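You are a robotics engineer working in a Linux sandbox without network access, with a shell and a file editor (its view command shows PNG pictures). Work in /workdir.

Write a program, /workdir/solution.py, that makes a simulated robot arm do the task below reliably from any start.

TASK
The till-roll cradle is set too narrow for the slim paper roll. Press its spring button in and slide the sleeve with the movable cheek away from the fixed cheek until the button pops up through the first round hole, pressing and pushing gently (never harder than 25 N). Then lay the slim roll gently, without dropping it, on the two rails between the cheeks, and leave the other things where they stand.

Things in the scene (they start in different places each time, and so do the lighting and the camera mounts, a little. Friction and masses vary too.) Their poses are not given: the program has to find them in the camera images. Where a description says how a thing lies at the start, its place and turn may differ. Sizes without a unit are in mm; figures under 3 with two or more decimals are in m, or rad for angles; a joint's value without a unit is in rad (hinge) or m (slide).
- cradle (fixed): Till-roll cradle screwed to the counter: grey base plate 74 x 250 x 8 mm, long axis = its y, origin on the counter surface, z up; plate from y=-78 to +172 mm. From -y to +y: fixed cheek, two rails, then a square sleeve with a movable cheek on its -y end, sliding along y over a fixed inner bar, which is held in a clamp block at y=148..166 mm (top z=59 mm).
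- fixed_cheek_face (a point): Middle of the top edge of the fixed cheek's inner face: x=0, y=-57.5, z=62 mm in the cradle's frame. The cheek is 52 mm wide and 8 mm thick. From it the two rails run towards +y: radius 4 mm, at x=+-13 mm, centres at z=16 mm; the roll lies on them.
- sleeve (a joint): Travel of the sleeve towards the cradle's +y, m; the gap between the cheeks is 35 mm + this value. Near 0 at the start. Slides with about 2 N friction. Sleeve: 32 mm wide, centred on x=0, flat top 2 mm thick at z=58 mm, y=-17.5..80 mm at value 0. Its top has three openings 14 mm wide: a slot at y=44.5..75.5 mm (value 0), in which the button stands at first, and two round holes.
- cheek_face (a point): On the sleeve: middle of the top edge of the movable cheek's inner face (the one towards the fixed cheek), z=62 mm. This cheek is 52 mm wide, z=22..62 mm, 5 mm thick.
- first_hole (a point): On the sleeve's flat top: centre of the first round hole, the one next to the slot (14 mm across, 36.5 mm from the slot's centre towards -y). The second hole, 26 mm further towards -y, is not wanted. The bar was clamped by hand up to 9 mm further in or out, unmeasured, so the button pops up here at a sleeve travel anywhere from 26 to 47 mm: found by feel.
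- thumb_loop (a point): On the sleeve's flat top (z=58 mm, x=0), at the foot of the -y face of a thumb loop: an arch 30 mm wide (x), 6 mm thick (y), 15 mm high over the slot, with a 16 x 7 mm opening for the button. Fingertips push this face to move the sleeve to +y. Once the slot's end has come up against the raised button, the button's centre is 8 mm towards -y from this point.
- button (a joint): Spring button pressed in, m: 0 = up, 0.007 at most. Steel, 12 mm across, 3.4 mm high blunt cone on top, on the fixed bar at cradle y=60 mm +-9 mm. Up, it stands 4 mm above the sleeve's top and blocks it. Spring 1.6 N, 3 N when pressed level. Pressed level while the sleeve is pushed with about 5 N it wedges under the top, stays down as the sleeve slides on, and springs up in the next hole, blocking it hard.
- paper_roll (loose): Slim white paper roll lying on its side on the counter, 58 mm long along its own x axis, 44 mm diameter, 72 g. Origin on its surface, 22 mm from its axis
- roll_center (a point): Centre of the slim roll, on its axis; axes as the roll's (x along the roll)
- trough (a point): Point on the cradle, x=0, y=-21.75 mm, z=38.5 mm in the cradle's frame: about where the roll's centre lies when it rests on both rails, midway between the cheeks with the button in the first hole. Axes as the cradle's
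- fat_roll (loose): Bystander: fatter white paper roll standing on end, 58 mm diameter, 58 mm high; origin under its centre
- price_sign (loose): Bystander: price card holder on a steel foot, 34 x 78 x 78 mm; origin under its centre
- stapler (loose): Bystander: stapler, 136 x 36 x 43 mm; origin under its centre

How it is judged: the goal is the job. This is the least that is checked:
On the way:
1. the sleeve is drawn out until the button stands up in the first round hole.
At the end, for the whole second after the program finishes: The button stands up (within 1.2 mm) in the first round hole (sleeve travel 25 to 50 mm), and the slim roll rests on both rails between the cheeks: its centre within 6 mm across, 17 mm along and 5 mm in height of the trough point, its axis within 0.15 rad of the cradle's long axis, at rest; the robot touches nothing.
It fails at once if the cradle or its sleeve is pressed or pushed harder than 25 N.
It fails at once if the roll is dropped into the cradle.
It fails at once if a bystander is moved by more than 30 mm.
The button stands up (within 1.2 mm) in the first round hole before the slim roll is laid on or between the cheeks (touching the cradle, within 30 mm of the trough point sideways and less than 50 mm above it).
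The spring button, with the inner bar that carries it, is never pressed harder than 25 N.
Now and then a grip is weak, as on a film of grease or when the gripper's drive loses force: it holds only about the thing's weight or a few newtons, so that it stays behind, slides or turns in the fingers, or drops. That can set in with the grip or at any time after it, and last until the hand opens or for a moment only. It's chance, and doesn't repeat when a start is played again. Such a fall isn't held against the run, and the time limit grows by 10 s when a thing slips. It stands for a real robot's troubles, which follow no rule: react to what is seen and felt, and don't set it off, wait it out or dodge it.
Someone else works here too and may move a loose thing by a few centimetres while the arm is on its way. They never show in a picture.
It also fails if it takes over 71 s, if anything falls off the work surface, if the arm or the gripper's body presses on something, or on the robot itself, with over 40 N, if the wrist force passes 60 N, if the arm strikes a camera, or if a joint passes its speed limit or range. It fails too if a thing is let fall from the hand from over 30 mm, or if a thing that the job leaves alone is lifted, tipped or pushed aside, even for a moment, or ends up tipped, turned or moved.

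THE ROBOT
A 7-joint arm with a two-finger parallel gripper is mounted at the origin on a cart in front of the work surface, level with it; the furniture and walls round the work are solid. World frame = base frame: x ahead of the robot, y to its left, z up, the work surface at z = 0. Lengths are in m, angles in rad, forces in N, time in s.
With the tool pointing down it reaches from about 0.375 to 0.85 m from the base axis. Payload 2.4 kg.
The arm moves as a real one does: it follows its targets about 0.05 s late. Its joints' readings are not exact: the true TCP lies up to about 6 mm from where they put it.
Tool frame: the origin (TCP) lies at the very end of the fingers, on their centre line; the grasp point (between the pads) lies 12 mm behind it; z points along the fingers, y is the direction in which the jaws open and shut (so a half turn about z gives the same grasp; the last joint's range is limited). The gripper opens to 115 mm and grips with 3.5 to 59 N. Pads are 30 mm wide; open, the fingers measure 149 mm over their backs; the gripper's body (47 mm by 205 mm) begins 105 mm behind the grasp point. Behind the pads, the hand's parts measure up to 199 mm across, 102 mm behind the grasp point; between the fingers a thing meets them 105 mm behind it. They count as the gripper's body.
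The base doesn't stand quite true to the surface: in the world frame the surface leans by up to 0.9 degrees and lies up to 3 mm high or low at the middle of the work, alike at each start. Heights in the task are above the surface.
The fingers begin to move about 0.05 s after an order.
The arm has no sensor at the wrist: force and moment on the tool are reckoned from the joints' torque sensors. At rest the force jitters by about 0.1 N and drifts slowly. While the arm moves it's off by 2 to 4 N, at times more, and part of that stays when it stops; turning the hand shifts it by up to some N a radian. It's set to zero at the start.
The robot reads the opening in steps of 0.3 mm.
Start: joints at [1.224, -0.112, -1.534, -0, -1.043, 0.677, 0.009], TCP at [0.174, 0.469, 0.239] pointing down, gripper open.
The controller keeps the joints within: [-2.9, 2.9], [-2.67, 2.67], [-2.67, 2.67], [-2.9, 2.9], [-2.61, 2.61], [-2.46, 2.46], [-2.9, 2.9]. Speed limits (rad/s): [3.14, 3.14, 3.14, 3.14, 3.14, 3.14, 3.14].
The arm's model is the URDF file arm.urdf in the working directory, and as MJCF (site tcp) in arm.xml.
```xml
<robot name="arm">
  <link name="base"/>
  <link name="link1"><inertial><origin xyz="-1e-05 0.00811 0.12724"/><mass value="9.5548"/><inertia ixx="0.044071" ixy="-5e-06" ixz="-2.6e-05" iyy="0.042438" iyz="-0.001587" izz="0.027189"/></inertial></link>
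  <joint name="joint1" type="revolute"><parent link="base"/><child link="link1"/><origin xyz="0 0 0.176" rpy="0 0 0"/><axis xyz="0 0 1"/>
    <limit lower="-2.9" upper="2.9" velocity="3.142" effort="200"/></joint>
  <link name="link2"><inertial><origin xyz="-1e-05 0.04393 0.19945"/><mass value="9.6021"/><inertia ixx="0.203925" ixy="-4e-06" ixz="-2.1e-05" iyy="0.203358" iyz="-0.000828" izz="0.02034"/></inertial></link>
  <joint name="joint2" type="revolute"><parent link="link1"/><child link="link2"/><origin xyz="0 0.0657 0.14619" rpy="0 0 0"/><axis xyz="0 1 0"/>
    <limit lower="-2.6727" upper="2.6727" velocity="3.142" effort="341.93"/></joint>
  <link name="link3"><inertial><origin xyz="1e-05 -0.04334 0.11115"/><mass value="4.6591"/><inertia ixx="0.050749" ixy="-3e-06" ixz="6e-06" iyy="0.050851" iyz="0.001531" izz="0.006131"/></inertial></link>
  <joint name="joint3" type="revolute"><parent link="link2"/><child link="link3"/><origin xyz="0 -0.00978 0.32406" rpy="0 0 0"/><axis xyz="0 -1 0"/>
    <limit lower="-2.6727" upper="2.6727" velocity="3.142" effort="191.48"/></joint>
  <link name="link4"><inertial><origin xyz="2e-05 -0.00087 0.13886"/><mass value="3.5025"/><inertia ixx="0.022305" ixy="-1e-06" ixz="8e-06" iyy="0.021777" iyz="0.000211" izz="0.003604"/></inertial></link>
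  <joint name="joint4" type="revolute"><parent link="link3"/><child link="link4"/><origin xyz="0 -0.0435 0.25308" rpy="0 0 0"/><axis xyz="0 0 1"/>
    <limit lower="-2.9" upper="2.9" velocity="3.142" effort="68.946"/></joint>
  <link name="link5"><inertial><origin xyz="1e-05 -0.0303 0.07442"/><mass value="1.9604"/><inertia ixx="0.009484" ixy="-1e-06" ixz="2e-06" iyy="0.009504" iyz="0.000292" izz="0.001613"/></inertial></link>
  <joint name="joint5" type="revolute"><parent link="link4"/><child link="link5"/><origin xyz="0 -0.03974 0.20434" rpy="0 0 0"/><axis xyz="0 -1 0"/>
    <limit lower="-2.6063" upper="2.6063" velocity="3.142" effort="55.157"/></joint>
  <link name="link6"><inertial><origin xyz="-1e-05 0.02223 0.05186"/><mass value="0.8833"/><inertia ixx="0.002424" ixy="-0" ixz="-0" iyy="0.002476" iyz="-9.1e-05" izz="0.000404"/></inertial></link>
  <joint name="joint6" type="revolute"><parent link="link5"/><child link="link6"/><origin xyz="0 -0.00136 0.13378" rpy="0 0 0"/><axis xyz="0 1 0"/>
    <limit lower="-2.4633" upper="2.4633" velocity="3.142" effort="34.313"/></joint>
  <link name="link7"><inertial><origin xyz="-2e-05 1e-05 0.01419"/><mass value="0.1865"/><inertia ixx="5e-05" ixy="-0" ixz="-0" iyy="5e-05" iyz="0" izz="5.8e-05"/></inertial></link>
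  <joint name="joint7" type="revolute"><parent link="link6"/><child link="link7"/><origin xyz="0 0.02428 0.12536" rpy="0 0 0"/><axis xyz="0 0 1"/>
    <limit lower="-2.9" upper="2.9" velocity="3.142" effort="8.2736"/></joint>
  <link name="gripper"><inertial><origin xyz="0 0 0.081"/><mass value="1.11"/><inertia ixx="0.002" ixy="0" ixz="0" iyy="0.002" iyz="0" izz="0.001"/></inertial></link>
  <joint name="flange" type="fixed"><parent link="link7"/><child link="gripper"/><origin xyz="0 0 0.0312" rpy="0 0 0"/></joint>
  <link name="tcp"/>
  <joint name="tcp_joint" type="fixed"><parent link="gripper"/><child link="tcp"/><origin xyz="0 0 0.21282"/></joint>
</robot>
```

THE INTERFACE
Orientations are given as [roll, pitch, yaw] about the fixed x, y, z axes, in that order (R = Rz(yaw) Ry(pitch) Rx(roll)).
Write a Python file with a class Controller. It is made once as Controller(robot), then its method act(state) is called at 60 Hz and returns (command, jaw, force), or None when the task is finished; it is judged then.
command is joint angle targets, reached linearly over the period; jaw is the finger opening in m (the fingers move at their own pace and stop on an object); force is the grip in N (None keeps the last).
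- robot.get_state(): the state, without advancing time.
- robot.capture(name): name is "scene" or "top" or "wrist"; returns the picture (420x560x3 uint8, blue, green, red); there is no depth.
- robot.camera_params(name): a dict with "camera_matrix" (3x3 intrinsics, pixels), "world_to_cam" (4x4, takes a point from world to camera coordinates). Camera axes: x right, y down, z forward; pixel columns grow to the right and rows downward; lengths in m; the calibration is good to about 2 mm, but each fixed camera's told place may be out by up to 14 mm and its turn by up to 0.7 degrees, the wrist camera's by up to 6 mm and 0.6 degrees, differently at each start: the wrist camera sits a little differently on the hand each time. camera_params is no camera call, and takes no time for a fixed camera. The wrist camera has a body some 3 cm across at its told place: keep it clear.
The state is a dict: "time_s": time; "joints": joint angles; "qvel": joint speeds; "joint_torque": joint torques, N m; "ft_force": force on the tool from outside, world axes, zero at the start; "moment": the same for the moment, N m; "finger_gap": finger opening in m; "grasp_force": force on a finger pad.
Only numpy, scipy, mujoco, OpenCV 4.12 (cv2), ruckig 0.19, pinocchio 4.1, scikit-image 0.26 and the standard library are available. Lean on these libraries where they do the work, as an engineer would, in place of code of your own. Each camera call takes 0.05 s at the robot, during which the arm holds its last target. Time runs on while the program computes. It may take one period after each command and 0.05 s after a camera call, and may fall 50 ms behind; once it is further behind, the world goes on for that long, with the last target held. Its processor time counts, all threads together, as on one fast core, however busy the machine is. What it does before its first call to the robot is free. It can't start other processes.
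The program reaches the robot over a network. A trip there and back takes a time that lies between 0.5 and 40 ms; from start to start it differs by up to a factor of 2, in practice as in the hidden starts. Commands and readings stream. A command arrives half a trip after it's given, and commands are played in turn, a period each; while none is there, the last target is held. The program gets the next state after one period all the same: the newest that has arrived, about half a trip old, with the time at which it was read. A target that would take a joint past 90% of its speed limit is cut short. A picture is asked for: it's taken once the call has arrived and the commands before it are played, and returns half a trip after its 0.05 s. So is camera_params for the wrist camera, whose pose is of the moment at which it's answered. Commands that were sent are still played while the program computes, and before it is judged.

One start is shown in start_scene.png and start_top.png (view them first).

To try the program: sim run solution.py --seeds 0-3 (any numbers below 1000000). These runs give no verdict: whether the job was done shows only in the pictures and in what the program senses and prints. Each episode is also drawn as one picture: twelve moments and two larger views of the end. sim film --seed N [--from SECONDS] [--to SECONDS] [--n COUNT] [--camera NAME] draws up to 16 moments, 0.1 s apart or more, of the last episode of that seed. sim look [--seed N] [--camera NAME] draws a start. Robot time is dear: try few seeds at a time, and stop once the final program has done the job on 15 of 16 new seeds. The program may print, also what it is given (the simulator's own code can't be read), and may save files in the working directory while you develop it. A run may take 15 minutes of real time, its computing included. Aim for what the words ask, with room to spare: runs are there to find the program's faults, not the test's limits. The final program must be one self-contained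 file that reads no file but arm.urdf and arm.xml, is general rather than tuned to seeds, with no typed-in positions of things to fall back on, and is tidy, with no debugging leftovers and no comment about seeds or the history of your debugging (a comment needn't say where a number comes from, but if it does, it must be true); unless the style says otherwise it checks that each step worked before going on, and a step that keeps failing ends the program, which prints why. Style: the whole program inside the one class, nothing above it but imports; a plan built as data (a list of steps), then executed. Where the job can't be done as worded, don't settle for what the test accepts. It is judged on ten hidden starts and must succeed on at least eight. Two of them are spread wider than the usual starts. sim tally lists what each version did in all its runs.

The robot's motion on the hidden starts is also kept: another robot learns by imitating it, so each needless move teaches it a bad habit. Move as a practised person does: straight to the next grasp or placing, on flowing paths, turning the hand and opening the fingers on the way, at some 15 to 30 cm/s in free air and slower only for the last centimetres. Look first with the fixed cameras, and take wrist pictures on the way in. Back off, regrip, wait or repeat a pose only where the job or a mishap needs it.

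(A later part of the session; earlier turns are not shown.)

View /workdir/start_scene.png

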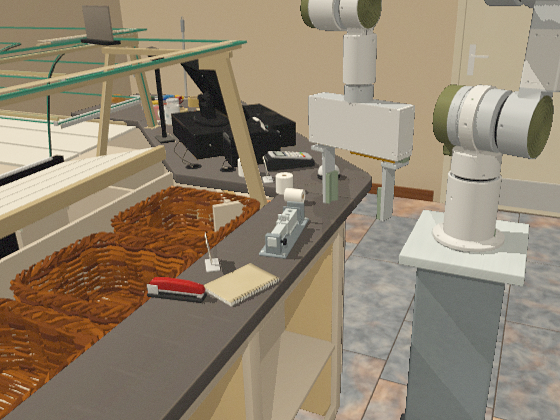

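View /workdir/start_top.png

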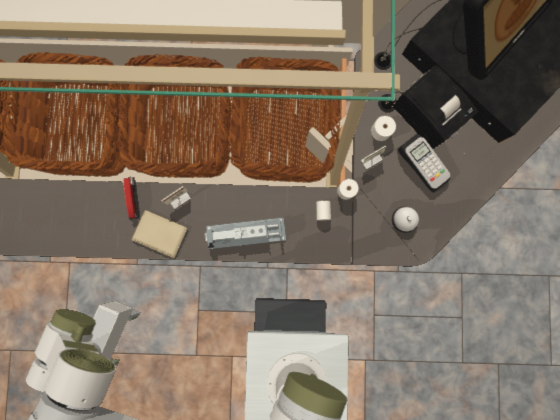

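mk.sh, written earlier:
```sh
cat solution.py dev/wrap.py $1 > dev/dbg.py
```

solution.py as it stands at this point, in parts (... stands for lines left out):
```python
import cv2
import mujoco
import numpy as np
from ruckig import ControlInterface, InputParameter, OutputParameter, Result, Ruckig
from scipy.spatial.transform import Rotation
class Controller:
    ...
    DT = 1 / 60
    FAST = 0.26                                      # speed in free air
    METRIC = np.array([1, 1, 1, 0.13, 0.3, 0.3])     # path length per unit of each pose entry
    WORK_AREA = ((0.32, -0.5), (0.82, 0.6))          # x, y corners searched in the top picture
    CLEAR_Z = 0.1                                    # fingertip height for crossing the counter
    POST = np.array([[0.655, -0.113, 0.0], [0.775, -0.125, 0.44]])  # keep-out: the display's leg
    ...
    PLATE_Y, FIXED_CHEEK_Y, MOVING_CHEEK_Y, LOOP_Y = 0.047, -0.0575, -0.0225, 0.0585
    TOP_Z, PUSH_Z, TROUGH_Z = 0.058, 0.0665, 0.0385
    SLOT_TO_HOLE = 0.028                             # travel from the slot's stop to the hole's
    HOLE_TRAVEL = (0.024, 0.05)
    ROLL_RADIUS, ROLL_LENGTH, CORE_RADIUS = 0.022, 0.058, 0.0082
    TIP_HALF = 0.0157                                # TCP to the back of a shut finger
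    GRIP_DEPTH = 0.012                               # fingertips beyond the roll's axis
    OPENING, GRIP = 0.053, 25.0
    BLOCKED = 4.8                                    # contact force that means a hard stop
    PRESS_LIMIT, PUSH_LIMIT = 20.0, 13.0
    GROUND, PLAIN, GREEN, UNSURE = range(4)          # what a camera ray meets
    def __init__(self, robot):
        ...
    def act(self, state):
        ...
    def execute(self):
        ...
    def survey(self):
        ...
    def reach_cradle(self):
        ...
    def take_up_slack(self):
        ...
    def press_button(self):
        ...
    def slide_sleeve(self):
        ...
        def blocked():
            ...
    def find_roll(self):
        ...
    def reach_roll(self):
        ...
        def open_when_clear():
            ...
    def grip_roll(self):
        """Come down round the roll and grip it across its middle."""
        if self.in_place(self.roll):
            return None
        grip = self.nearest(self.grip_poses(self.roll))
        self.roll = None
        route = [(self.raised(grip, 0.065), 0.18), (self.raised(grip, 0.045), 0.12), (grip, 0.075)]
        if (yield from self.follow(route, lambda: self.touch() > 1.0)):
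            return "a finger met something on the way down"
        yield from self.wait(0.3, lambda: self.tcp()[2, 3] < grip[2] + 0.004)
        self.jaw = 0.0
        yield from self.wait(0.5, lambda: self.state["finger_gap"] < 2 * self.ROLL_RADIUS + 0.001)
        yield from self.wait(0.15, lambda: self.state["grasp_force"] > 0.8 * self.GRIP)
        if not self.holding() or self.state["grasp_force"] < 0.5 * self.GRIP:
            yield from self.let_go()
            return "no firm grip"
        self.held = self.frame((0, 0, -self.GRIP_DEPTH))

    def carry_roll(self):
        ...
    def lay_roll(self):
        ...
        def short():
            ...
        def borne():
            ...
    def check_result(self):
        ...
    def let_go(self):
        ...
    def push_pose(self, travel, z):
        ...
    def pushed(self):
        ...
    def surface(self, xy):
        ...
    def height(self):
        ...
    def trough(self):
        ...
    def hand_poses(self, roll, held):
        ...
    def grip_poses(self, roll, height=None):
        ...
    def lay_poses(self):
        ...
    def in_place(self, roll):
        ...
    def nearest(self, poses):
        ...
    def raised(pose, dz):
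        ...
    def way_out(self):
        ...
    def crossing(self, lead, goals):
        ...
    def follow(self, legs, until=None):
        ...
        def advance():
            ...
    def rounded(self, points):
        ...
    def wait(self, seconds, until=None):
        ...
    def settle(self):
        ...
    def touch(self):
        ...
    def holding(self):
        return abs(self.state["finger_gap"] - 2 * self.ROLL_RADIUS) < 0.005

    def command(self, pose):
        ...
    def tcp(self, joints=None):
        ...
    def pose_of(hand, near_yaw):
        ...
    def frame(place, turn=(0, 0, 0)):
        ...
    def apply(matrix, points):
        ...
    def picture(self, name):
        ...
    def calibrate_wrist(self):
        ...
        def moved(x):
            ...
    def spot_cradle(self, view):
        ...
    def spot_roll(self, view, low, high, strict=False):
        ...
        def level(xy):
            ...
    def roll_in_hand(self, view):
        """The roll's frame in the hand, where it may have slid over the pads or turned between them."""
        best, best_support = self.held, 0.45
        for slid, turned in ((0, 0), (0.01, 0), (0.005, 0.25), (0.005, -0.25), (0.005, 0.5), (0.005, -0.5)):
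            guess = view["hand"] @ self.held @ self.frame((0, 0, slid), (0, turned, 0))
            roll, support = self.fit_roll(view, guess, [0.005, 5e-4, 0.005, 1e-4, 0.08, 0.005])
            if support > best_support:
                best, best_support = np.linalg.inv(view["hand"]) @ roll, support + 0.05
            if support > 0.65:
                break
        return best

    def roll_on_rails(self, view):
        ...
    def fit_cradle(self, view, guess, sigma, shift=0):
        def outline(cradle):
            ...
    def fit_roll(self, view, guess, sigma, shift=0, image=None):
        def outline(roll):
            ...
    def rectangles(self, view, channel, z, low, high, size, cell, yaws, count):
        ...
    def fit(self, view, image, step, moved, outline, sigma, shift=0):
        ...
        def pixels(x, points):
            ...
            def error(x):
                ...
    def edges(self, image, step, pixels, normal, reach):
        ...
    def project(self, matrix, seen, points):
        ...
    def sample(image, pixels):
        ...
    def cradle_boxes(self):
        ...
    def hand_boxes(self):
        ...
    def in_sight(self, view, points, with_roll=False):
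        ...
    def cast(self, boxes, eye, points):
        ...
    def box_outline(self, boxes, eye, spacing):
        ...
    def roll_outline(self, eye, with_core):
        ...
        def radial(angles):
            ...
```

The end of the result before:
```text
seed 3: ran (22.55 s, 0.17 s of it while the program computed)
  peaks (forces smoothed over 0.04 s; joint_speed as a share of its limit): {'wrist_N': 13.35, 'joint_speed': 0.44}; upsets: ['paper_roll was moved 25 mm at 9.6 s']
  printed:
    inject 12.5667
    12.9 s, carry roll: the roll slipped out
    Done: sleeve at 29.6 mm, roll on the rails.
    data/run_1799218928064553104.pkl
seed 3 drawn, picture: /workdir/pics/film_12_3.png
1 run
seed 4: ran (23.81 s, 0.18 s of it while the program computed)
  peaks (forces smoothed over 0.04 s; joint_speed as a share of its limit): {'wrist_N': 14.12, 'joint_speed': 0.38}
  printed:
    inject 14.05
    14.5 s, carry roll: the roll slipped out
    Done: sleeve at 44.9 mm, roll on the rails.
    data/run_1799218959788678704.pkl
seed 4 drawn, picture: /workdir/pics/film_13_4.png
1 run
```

```bash
cd /workdir; python3 dev/sum.py 2; python3 dev/show.py -1 | head -18
```

View /workdir/m2.png

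```text
data/run_1799218928064553104.pkl T 21.1 slot 1.8 d 27.8 zerr 0.5 touch [4.6, 8.8, 13.0] mingrip 0.0
   lay: noise 1.2 peak 8.9 endz 24.7 yerr [-0.2  0.1] xerr 1.1
      survey [ 0.8  0.1  2.2 -0.4  1.2  0.1] 0.88
      reach cradle [-7.6 11.  -4.2  0.4  0.1 -1.6] 0.94
      reach roll [ -7.6   2.1   0.8   0.    0.  -72.1] 0.99
      find roll [ -3.7   0.1   0.9   0.    0.  -73.4] 1.0
      reach roll [ -3.2   0.6   1.    0.    0.  -74.7] 1.0
      carry roll [-1.2  0.  -2.3 -0.  10.4  0.1] 0.71
      carry roll [ 1.9  1.5  0.  -0.   0.   0. ] 0.96
      check result [ 1.3 -0.7  0.1  0.  -0.2  1.2] 0.77
data/run_1799218959788678704.pkl T 22.4 slot 17.2 d 27.7 zerr 0.7 touch [4.7, 8.4, 13.9] mingrip 0.0
   lay: noise 1.2 peak 8.6 endz 24.3 yerr [-0.1  0.1] xerr 1.1
      survey [-0.8  0.1  7.7  0.2 -1.3 -1.7] 0.87
      reach cradle [ 4.7 -5.9 -4.3 -0.4 -1.2 16.5] 0.96
      reach roll [  1.7   0.1   0.2   0.   -0.  -14.2] 0.98
      find roll [   6.8   -0.1    0.2    0.     0.  -144.8] 0.98
      reach roll [  4.9   0.3   0.4   0.   -0.  115.7] 1.0
      carry roll [-0.1  0.1 -2.4 -0.  23.3 -0.1] 0.85
      carry roll [ 0.8  0.   0.   0.   0.  -0. ] 1.0
      check result [-0.  -0.4  0.1  0.  -0.9 -0.9] 0.97
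data/run_1799218959788678704.pkl
('survey', 0.26, 0.0, array([ -77.6,  -19.3, -200.1]))
('reach cradle', 2.93, 0.0, array([ -77.6,  -19.3, -200.1]))
('take up slack', 5.52, np.float64(17.2), array([ -77.6,  -19.3, -200.1]))
('press button', 6.75, np.float64(17.2), array([ -77.6,  -19.3, -200.8]))
('slide sleeve', 9.38, np.float64(44.9), array([ -77.6,  -19.3, -200.8]))
('find roll', 9.46, np.float64(44.9), array([ -77.6,  -19.3, -200.8]))
('reach roll', 11.93, np.float64(44.9), array([ -77.6,  -19.3, -200.8]))
('grip roll', 13.37, np.float64(44.9), array([ -77.6,  -19.3, -200.8]))
('carry roll', 14.5, np.float64(44.9), array([ -77.6,  -19.3, -200.8]))
('find roll', 14.88, np.float64(44.9), array([ -77.6,  -19.3, -200.8]))
('reach roll', 15.79, np.float64(44.9), array([ -77.6,  -19.3, -200.8]))
('grip roll', 17.23, np.float64(44.9), array([ -77.6,  -19.3, -200.8]))
('carry roll', 18.98, np.float64(44.9), array([ -77.6,  -19.3, -200.8]))
('lay roll', 21.58, np.float64(44.9), array([ -77.6,  -19.3, -200.8]))
('check result', 22.5, np.float64(44.9), array([ -77.6,  -19.3, -200.8]))
0 top survey 0.09
1 wrist survey 0.26
```

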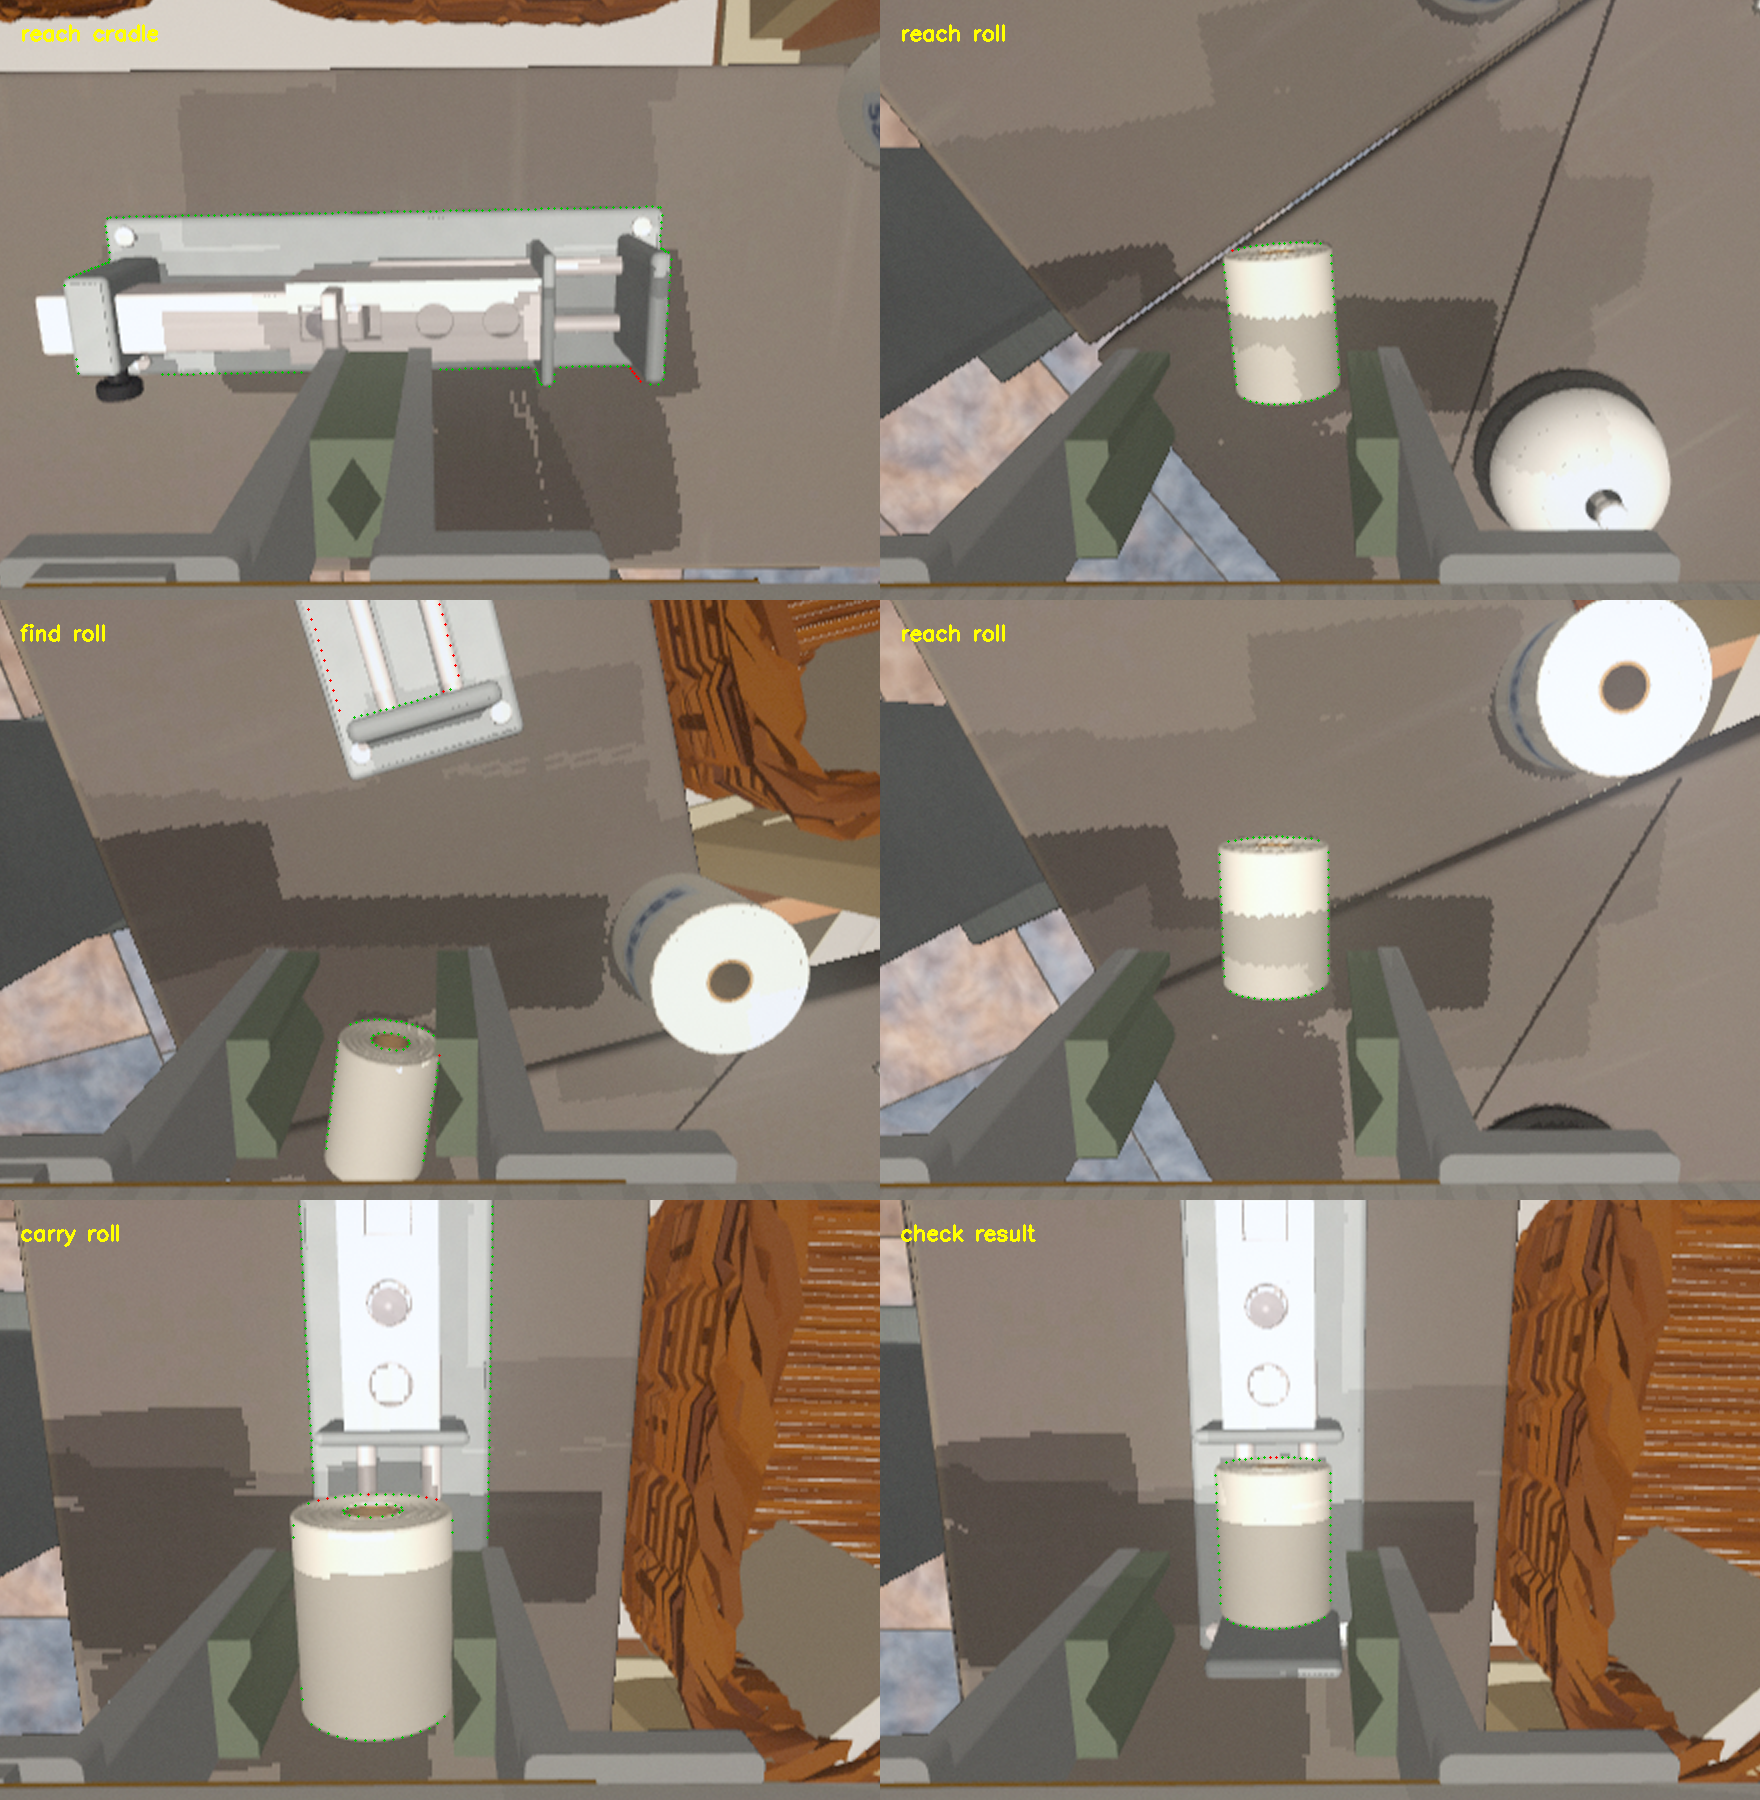

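```bash
cd /workdir; python3 - <<'E'
s=open('solution.py').read()
def rep(a,b):
    global s
    assert s.count(a)==1,(a,s.count(a)); s=s.replace(a,b)
rep('''        return abs(self.state["finger_gap"] - 2 * self.ROLL_RADIUS) < 0.005
''','''        """True while the roll parts the fingers, even if only at their tips."""
        gap = self.state["finger_gap"]
        return gap > 2 * self.ROLL_RADIUS - 0.003 or (gap > self.ROLL_RADIUS and self.touch() > 0.2)
''')
rep('''        if not self.holding() or self.state["grasp_force"] < 0.5 * self.GRIP:''','''        if abs(self.state["finger_gap"] - 2 * self.ROLL_RADIUS) > 0.004 or self.state["grasp_force"] < 0.5 * self.GRIP:''')
rep("((0, 0), (0.01, 0), (0.005, 0.25), (0.005, -0.25), (0.005, 0.5), (0.005, -0.5)):","((0, 0), (0.01, 0), (0.02, 0), *((0.005, a) for a in (0.25, -0.25, 0.5, -0.5))):")
open('solution.py','w').write(s)
E
cat > dev/i3.py <<'E'


Logged = Controller
class Controller(Logged):
    left=None; miss=2; cutonce=True; topmiss=1
    def follow(s,legs,until=None):
        if s.tag=='slide sleeve' and s.cutonce:
            s.cutonce=False; t0=s.travel
            return (yield from Logged.follow(s,legs,lambda:s.pushed()[0]>t0+.012))
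        return (yield from Logged.follow(s,legs,until))
    def spot_roll(s,view,*a,**k):
        if view['wrist'] and s.miss: s.miss-=1; return None
        if not view['wrist'] and s.miss==0 and s.topmiss: s.topmiss=0; print('strict top gave',Logged.spot_roll(s,view,*a,**k)); return None
        return Logged.spot_roll(s,view,*a,**k)
    def act(s,st):
        r=Logged.act(s,st)
        if r is None: return r
        if s.left is None and s.tag=='carry roll' and np.linalg.norm(s.pose[:2]-s.trough()[:2,3])<.002: s.left=5; print('inject',st['time_s'])
        if s.left:
            s.left-=1; return r[0],0.05,r[2]
        return r
E
sh dev/mk.sh dev/i3.py; sim run dev/dbg.py --seeds 23;  python3 dev/show.py -1
```

View /workdir/m2.png

```text
seed 23: ran (25.64 s, 0.36 s of it while the program computed)
  peaks (forces smoothed over 0.04 s; joint_speed as a share of its limit): {'wrist_N': 14.62, 'joint_speed': 0.33}; upsets: ['paper_roll was moved 27 mm at 12.5 s']
  printed:
    7.3 s, slide sleeve: no stop at the first hole (sleeve moved 12 mm)
    13.9 s, reach roll: the roll is not under the hand
    strict top gave None
    inject 23.4833
    23.8 s, carry roll: the roll slipped out
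    Done: sleeve at 34.2 mm, roll on the rails.
    data/run_1799219032512137284.pkl
seed 23 drawn, picture: /workdir/pics/film_14_23.png
1 run
data/run_1799219032512137284.pkl
('survey', 0.31, 0.0, array([ -79.7,  -18.9, -191.2]))
('reach cradle', 2.68, 0.0, array([ -79.7,  -18.9, -191.2]))
('take up slack', 4.47, np.float64(6.3), array([ -79.7,  -18.9, -191.2]))
('press button', 5.78, np.float64(6.3), array([ -79.7,  -18.9, -191.6]))
('slide sleeve', 7.28, np.float64(18.4), array([ -79.7,  -18.9, -191.6]))
('reach cradle', 8.37, np.float64(18.4), array([ -79.7,  -18.9, -191.6]))
('take up slack', 10.83, np.float64(34.2), array([ -79.7,  -18.9, -191.6]))
('press button', 10.83, np.float64(34.2), array([ -79.7,  -18.9, -191.6]))
('slide sleeve', 10.83, np.float64(34.2), array([ -79.7,  -18.9, -191.6]))
('find roll', 10.91, np.float64(34.2), array([ -79.7,  -18.9, -191.6]))
('reach roll', 13.86, np.float64(34.2), array([ -79.7,  -18.9, -191.6]))
('find roll', 17.11, np.float64(34.2), array([ -79.7,  -18.9, -191.6]))
('reach roll', 19.87, np.float64(34.2), array([ -79.7,  -18.9, -191.6]))
('grip roll', 21.3, np.float64(34.2), array([ -79.7,  -18.9, -191.6]))
('carry roll', 23.78, np.float64(34.2), array([ -79.7,  -18.9, -191.6]))
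('find roll', 24.17, np.float64(34.2), array([ -79.7,  -18.9, -191.6]))
('reach roll', 24.17, np.float64(34.2), array([ -79.7,  -18.9, -191.6]))
('grip roll', 24.17, np.float64(34.2), array([ -79.7,  -18.9, -191.6]))
('carry roll', 24.17, np.float64(34.2), array([ -79.7,  -18.9, -191.6]))
('lay roll', 24.17, np.float64(34.2), array([ -79.7,  -18.9, -191.6]))
('check result', 24.33, np.float64(34.2), array([ -79.7,  -18.9, -191.6]))
0 top survey 0.09
1 wrist survey 0.31
     [ 1.9359 -0.4426 -1.0351  2.4974  1.9463  2.9781] 0.9
2 wrist reach cradle 2.68
     [-8.5944  5.2471 -4.4945 -1.3477 -0.7302 11.7774] 0.95
3 wrist reach cradle 8.37
     [ 0.9105 -0.1684  0.3183 -0.5215 -1.6179  0.4006] 0.9
4 top find roll 10.91
5 wrist reach roll 13.86
6 wrist find roll 14.23
     [0. 0. 0. 0. 0. 0.] 0.0
7 top find roll 14.31
8 top find roll 17.11
9 wrist reach roll 19.87
     [ -4.6447   1.4032   0.5621   0.       0.     -10.7001] 1.0
10 wrist carry roll 23.78
11 wrist find roll 24.17
     [ 5.9689 -0.5311  0.4435  0.      5.2218  0.3851] 1.0
12 wrist check result 24.33
     [ 5.9346 -0.5178  0.4329  0.      4.9415  0.0294] 1.0
```

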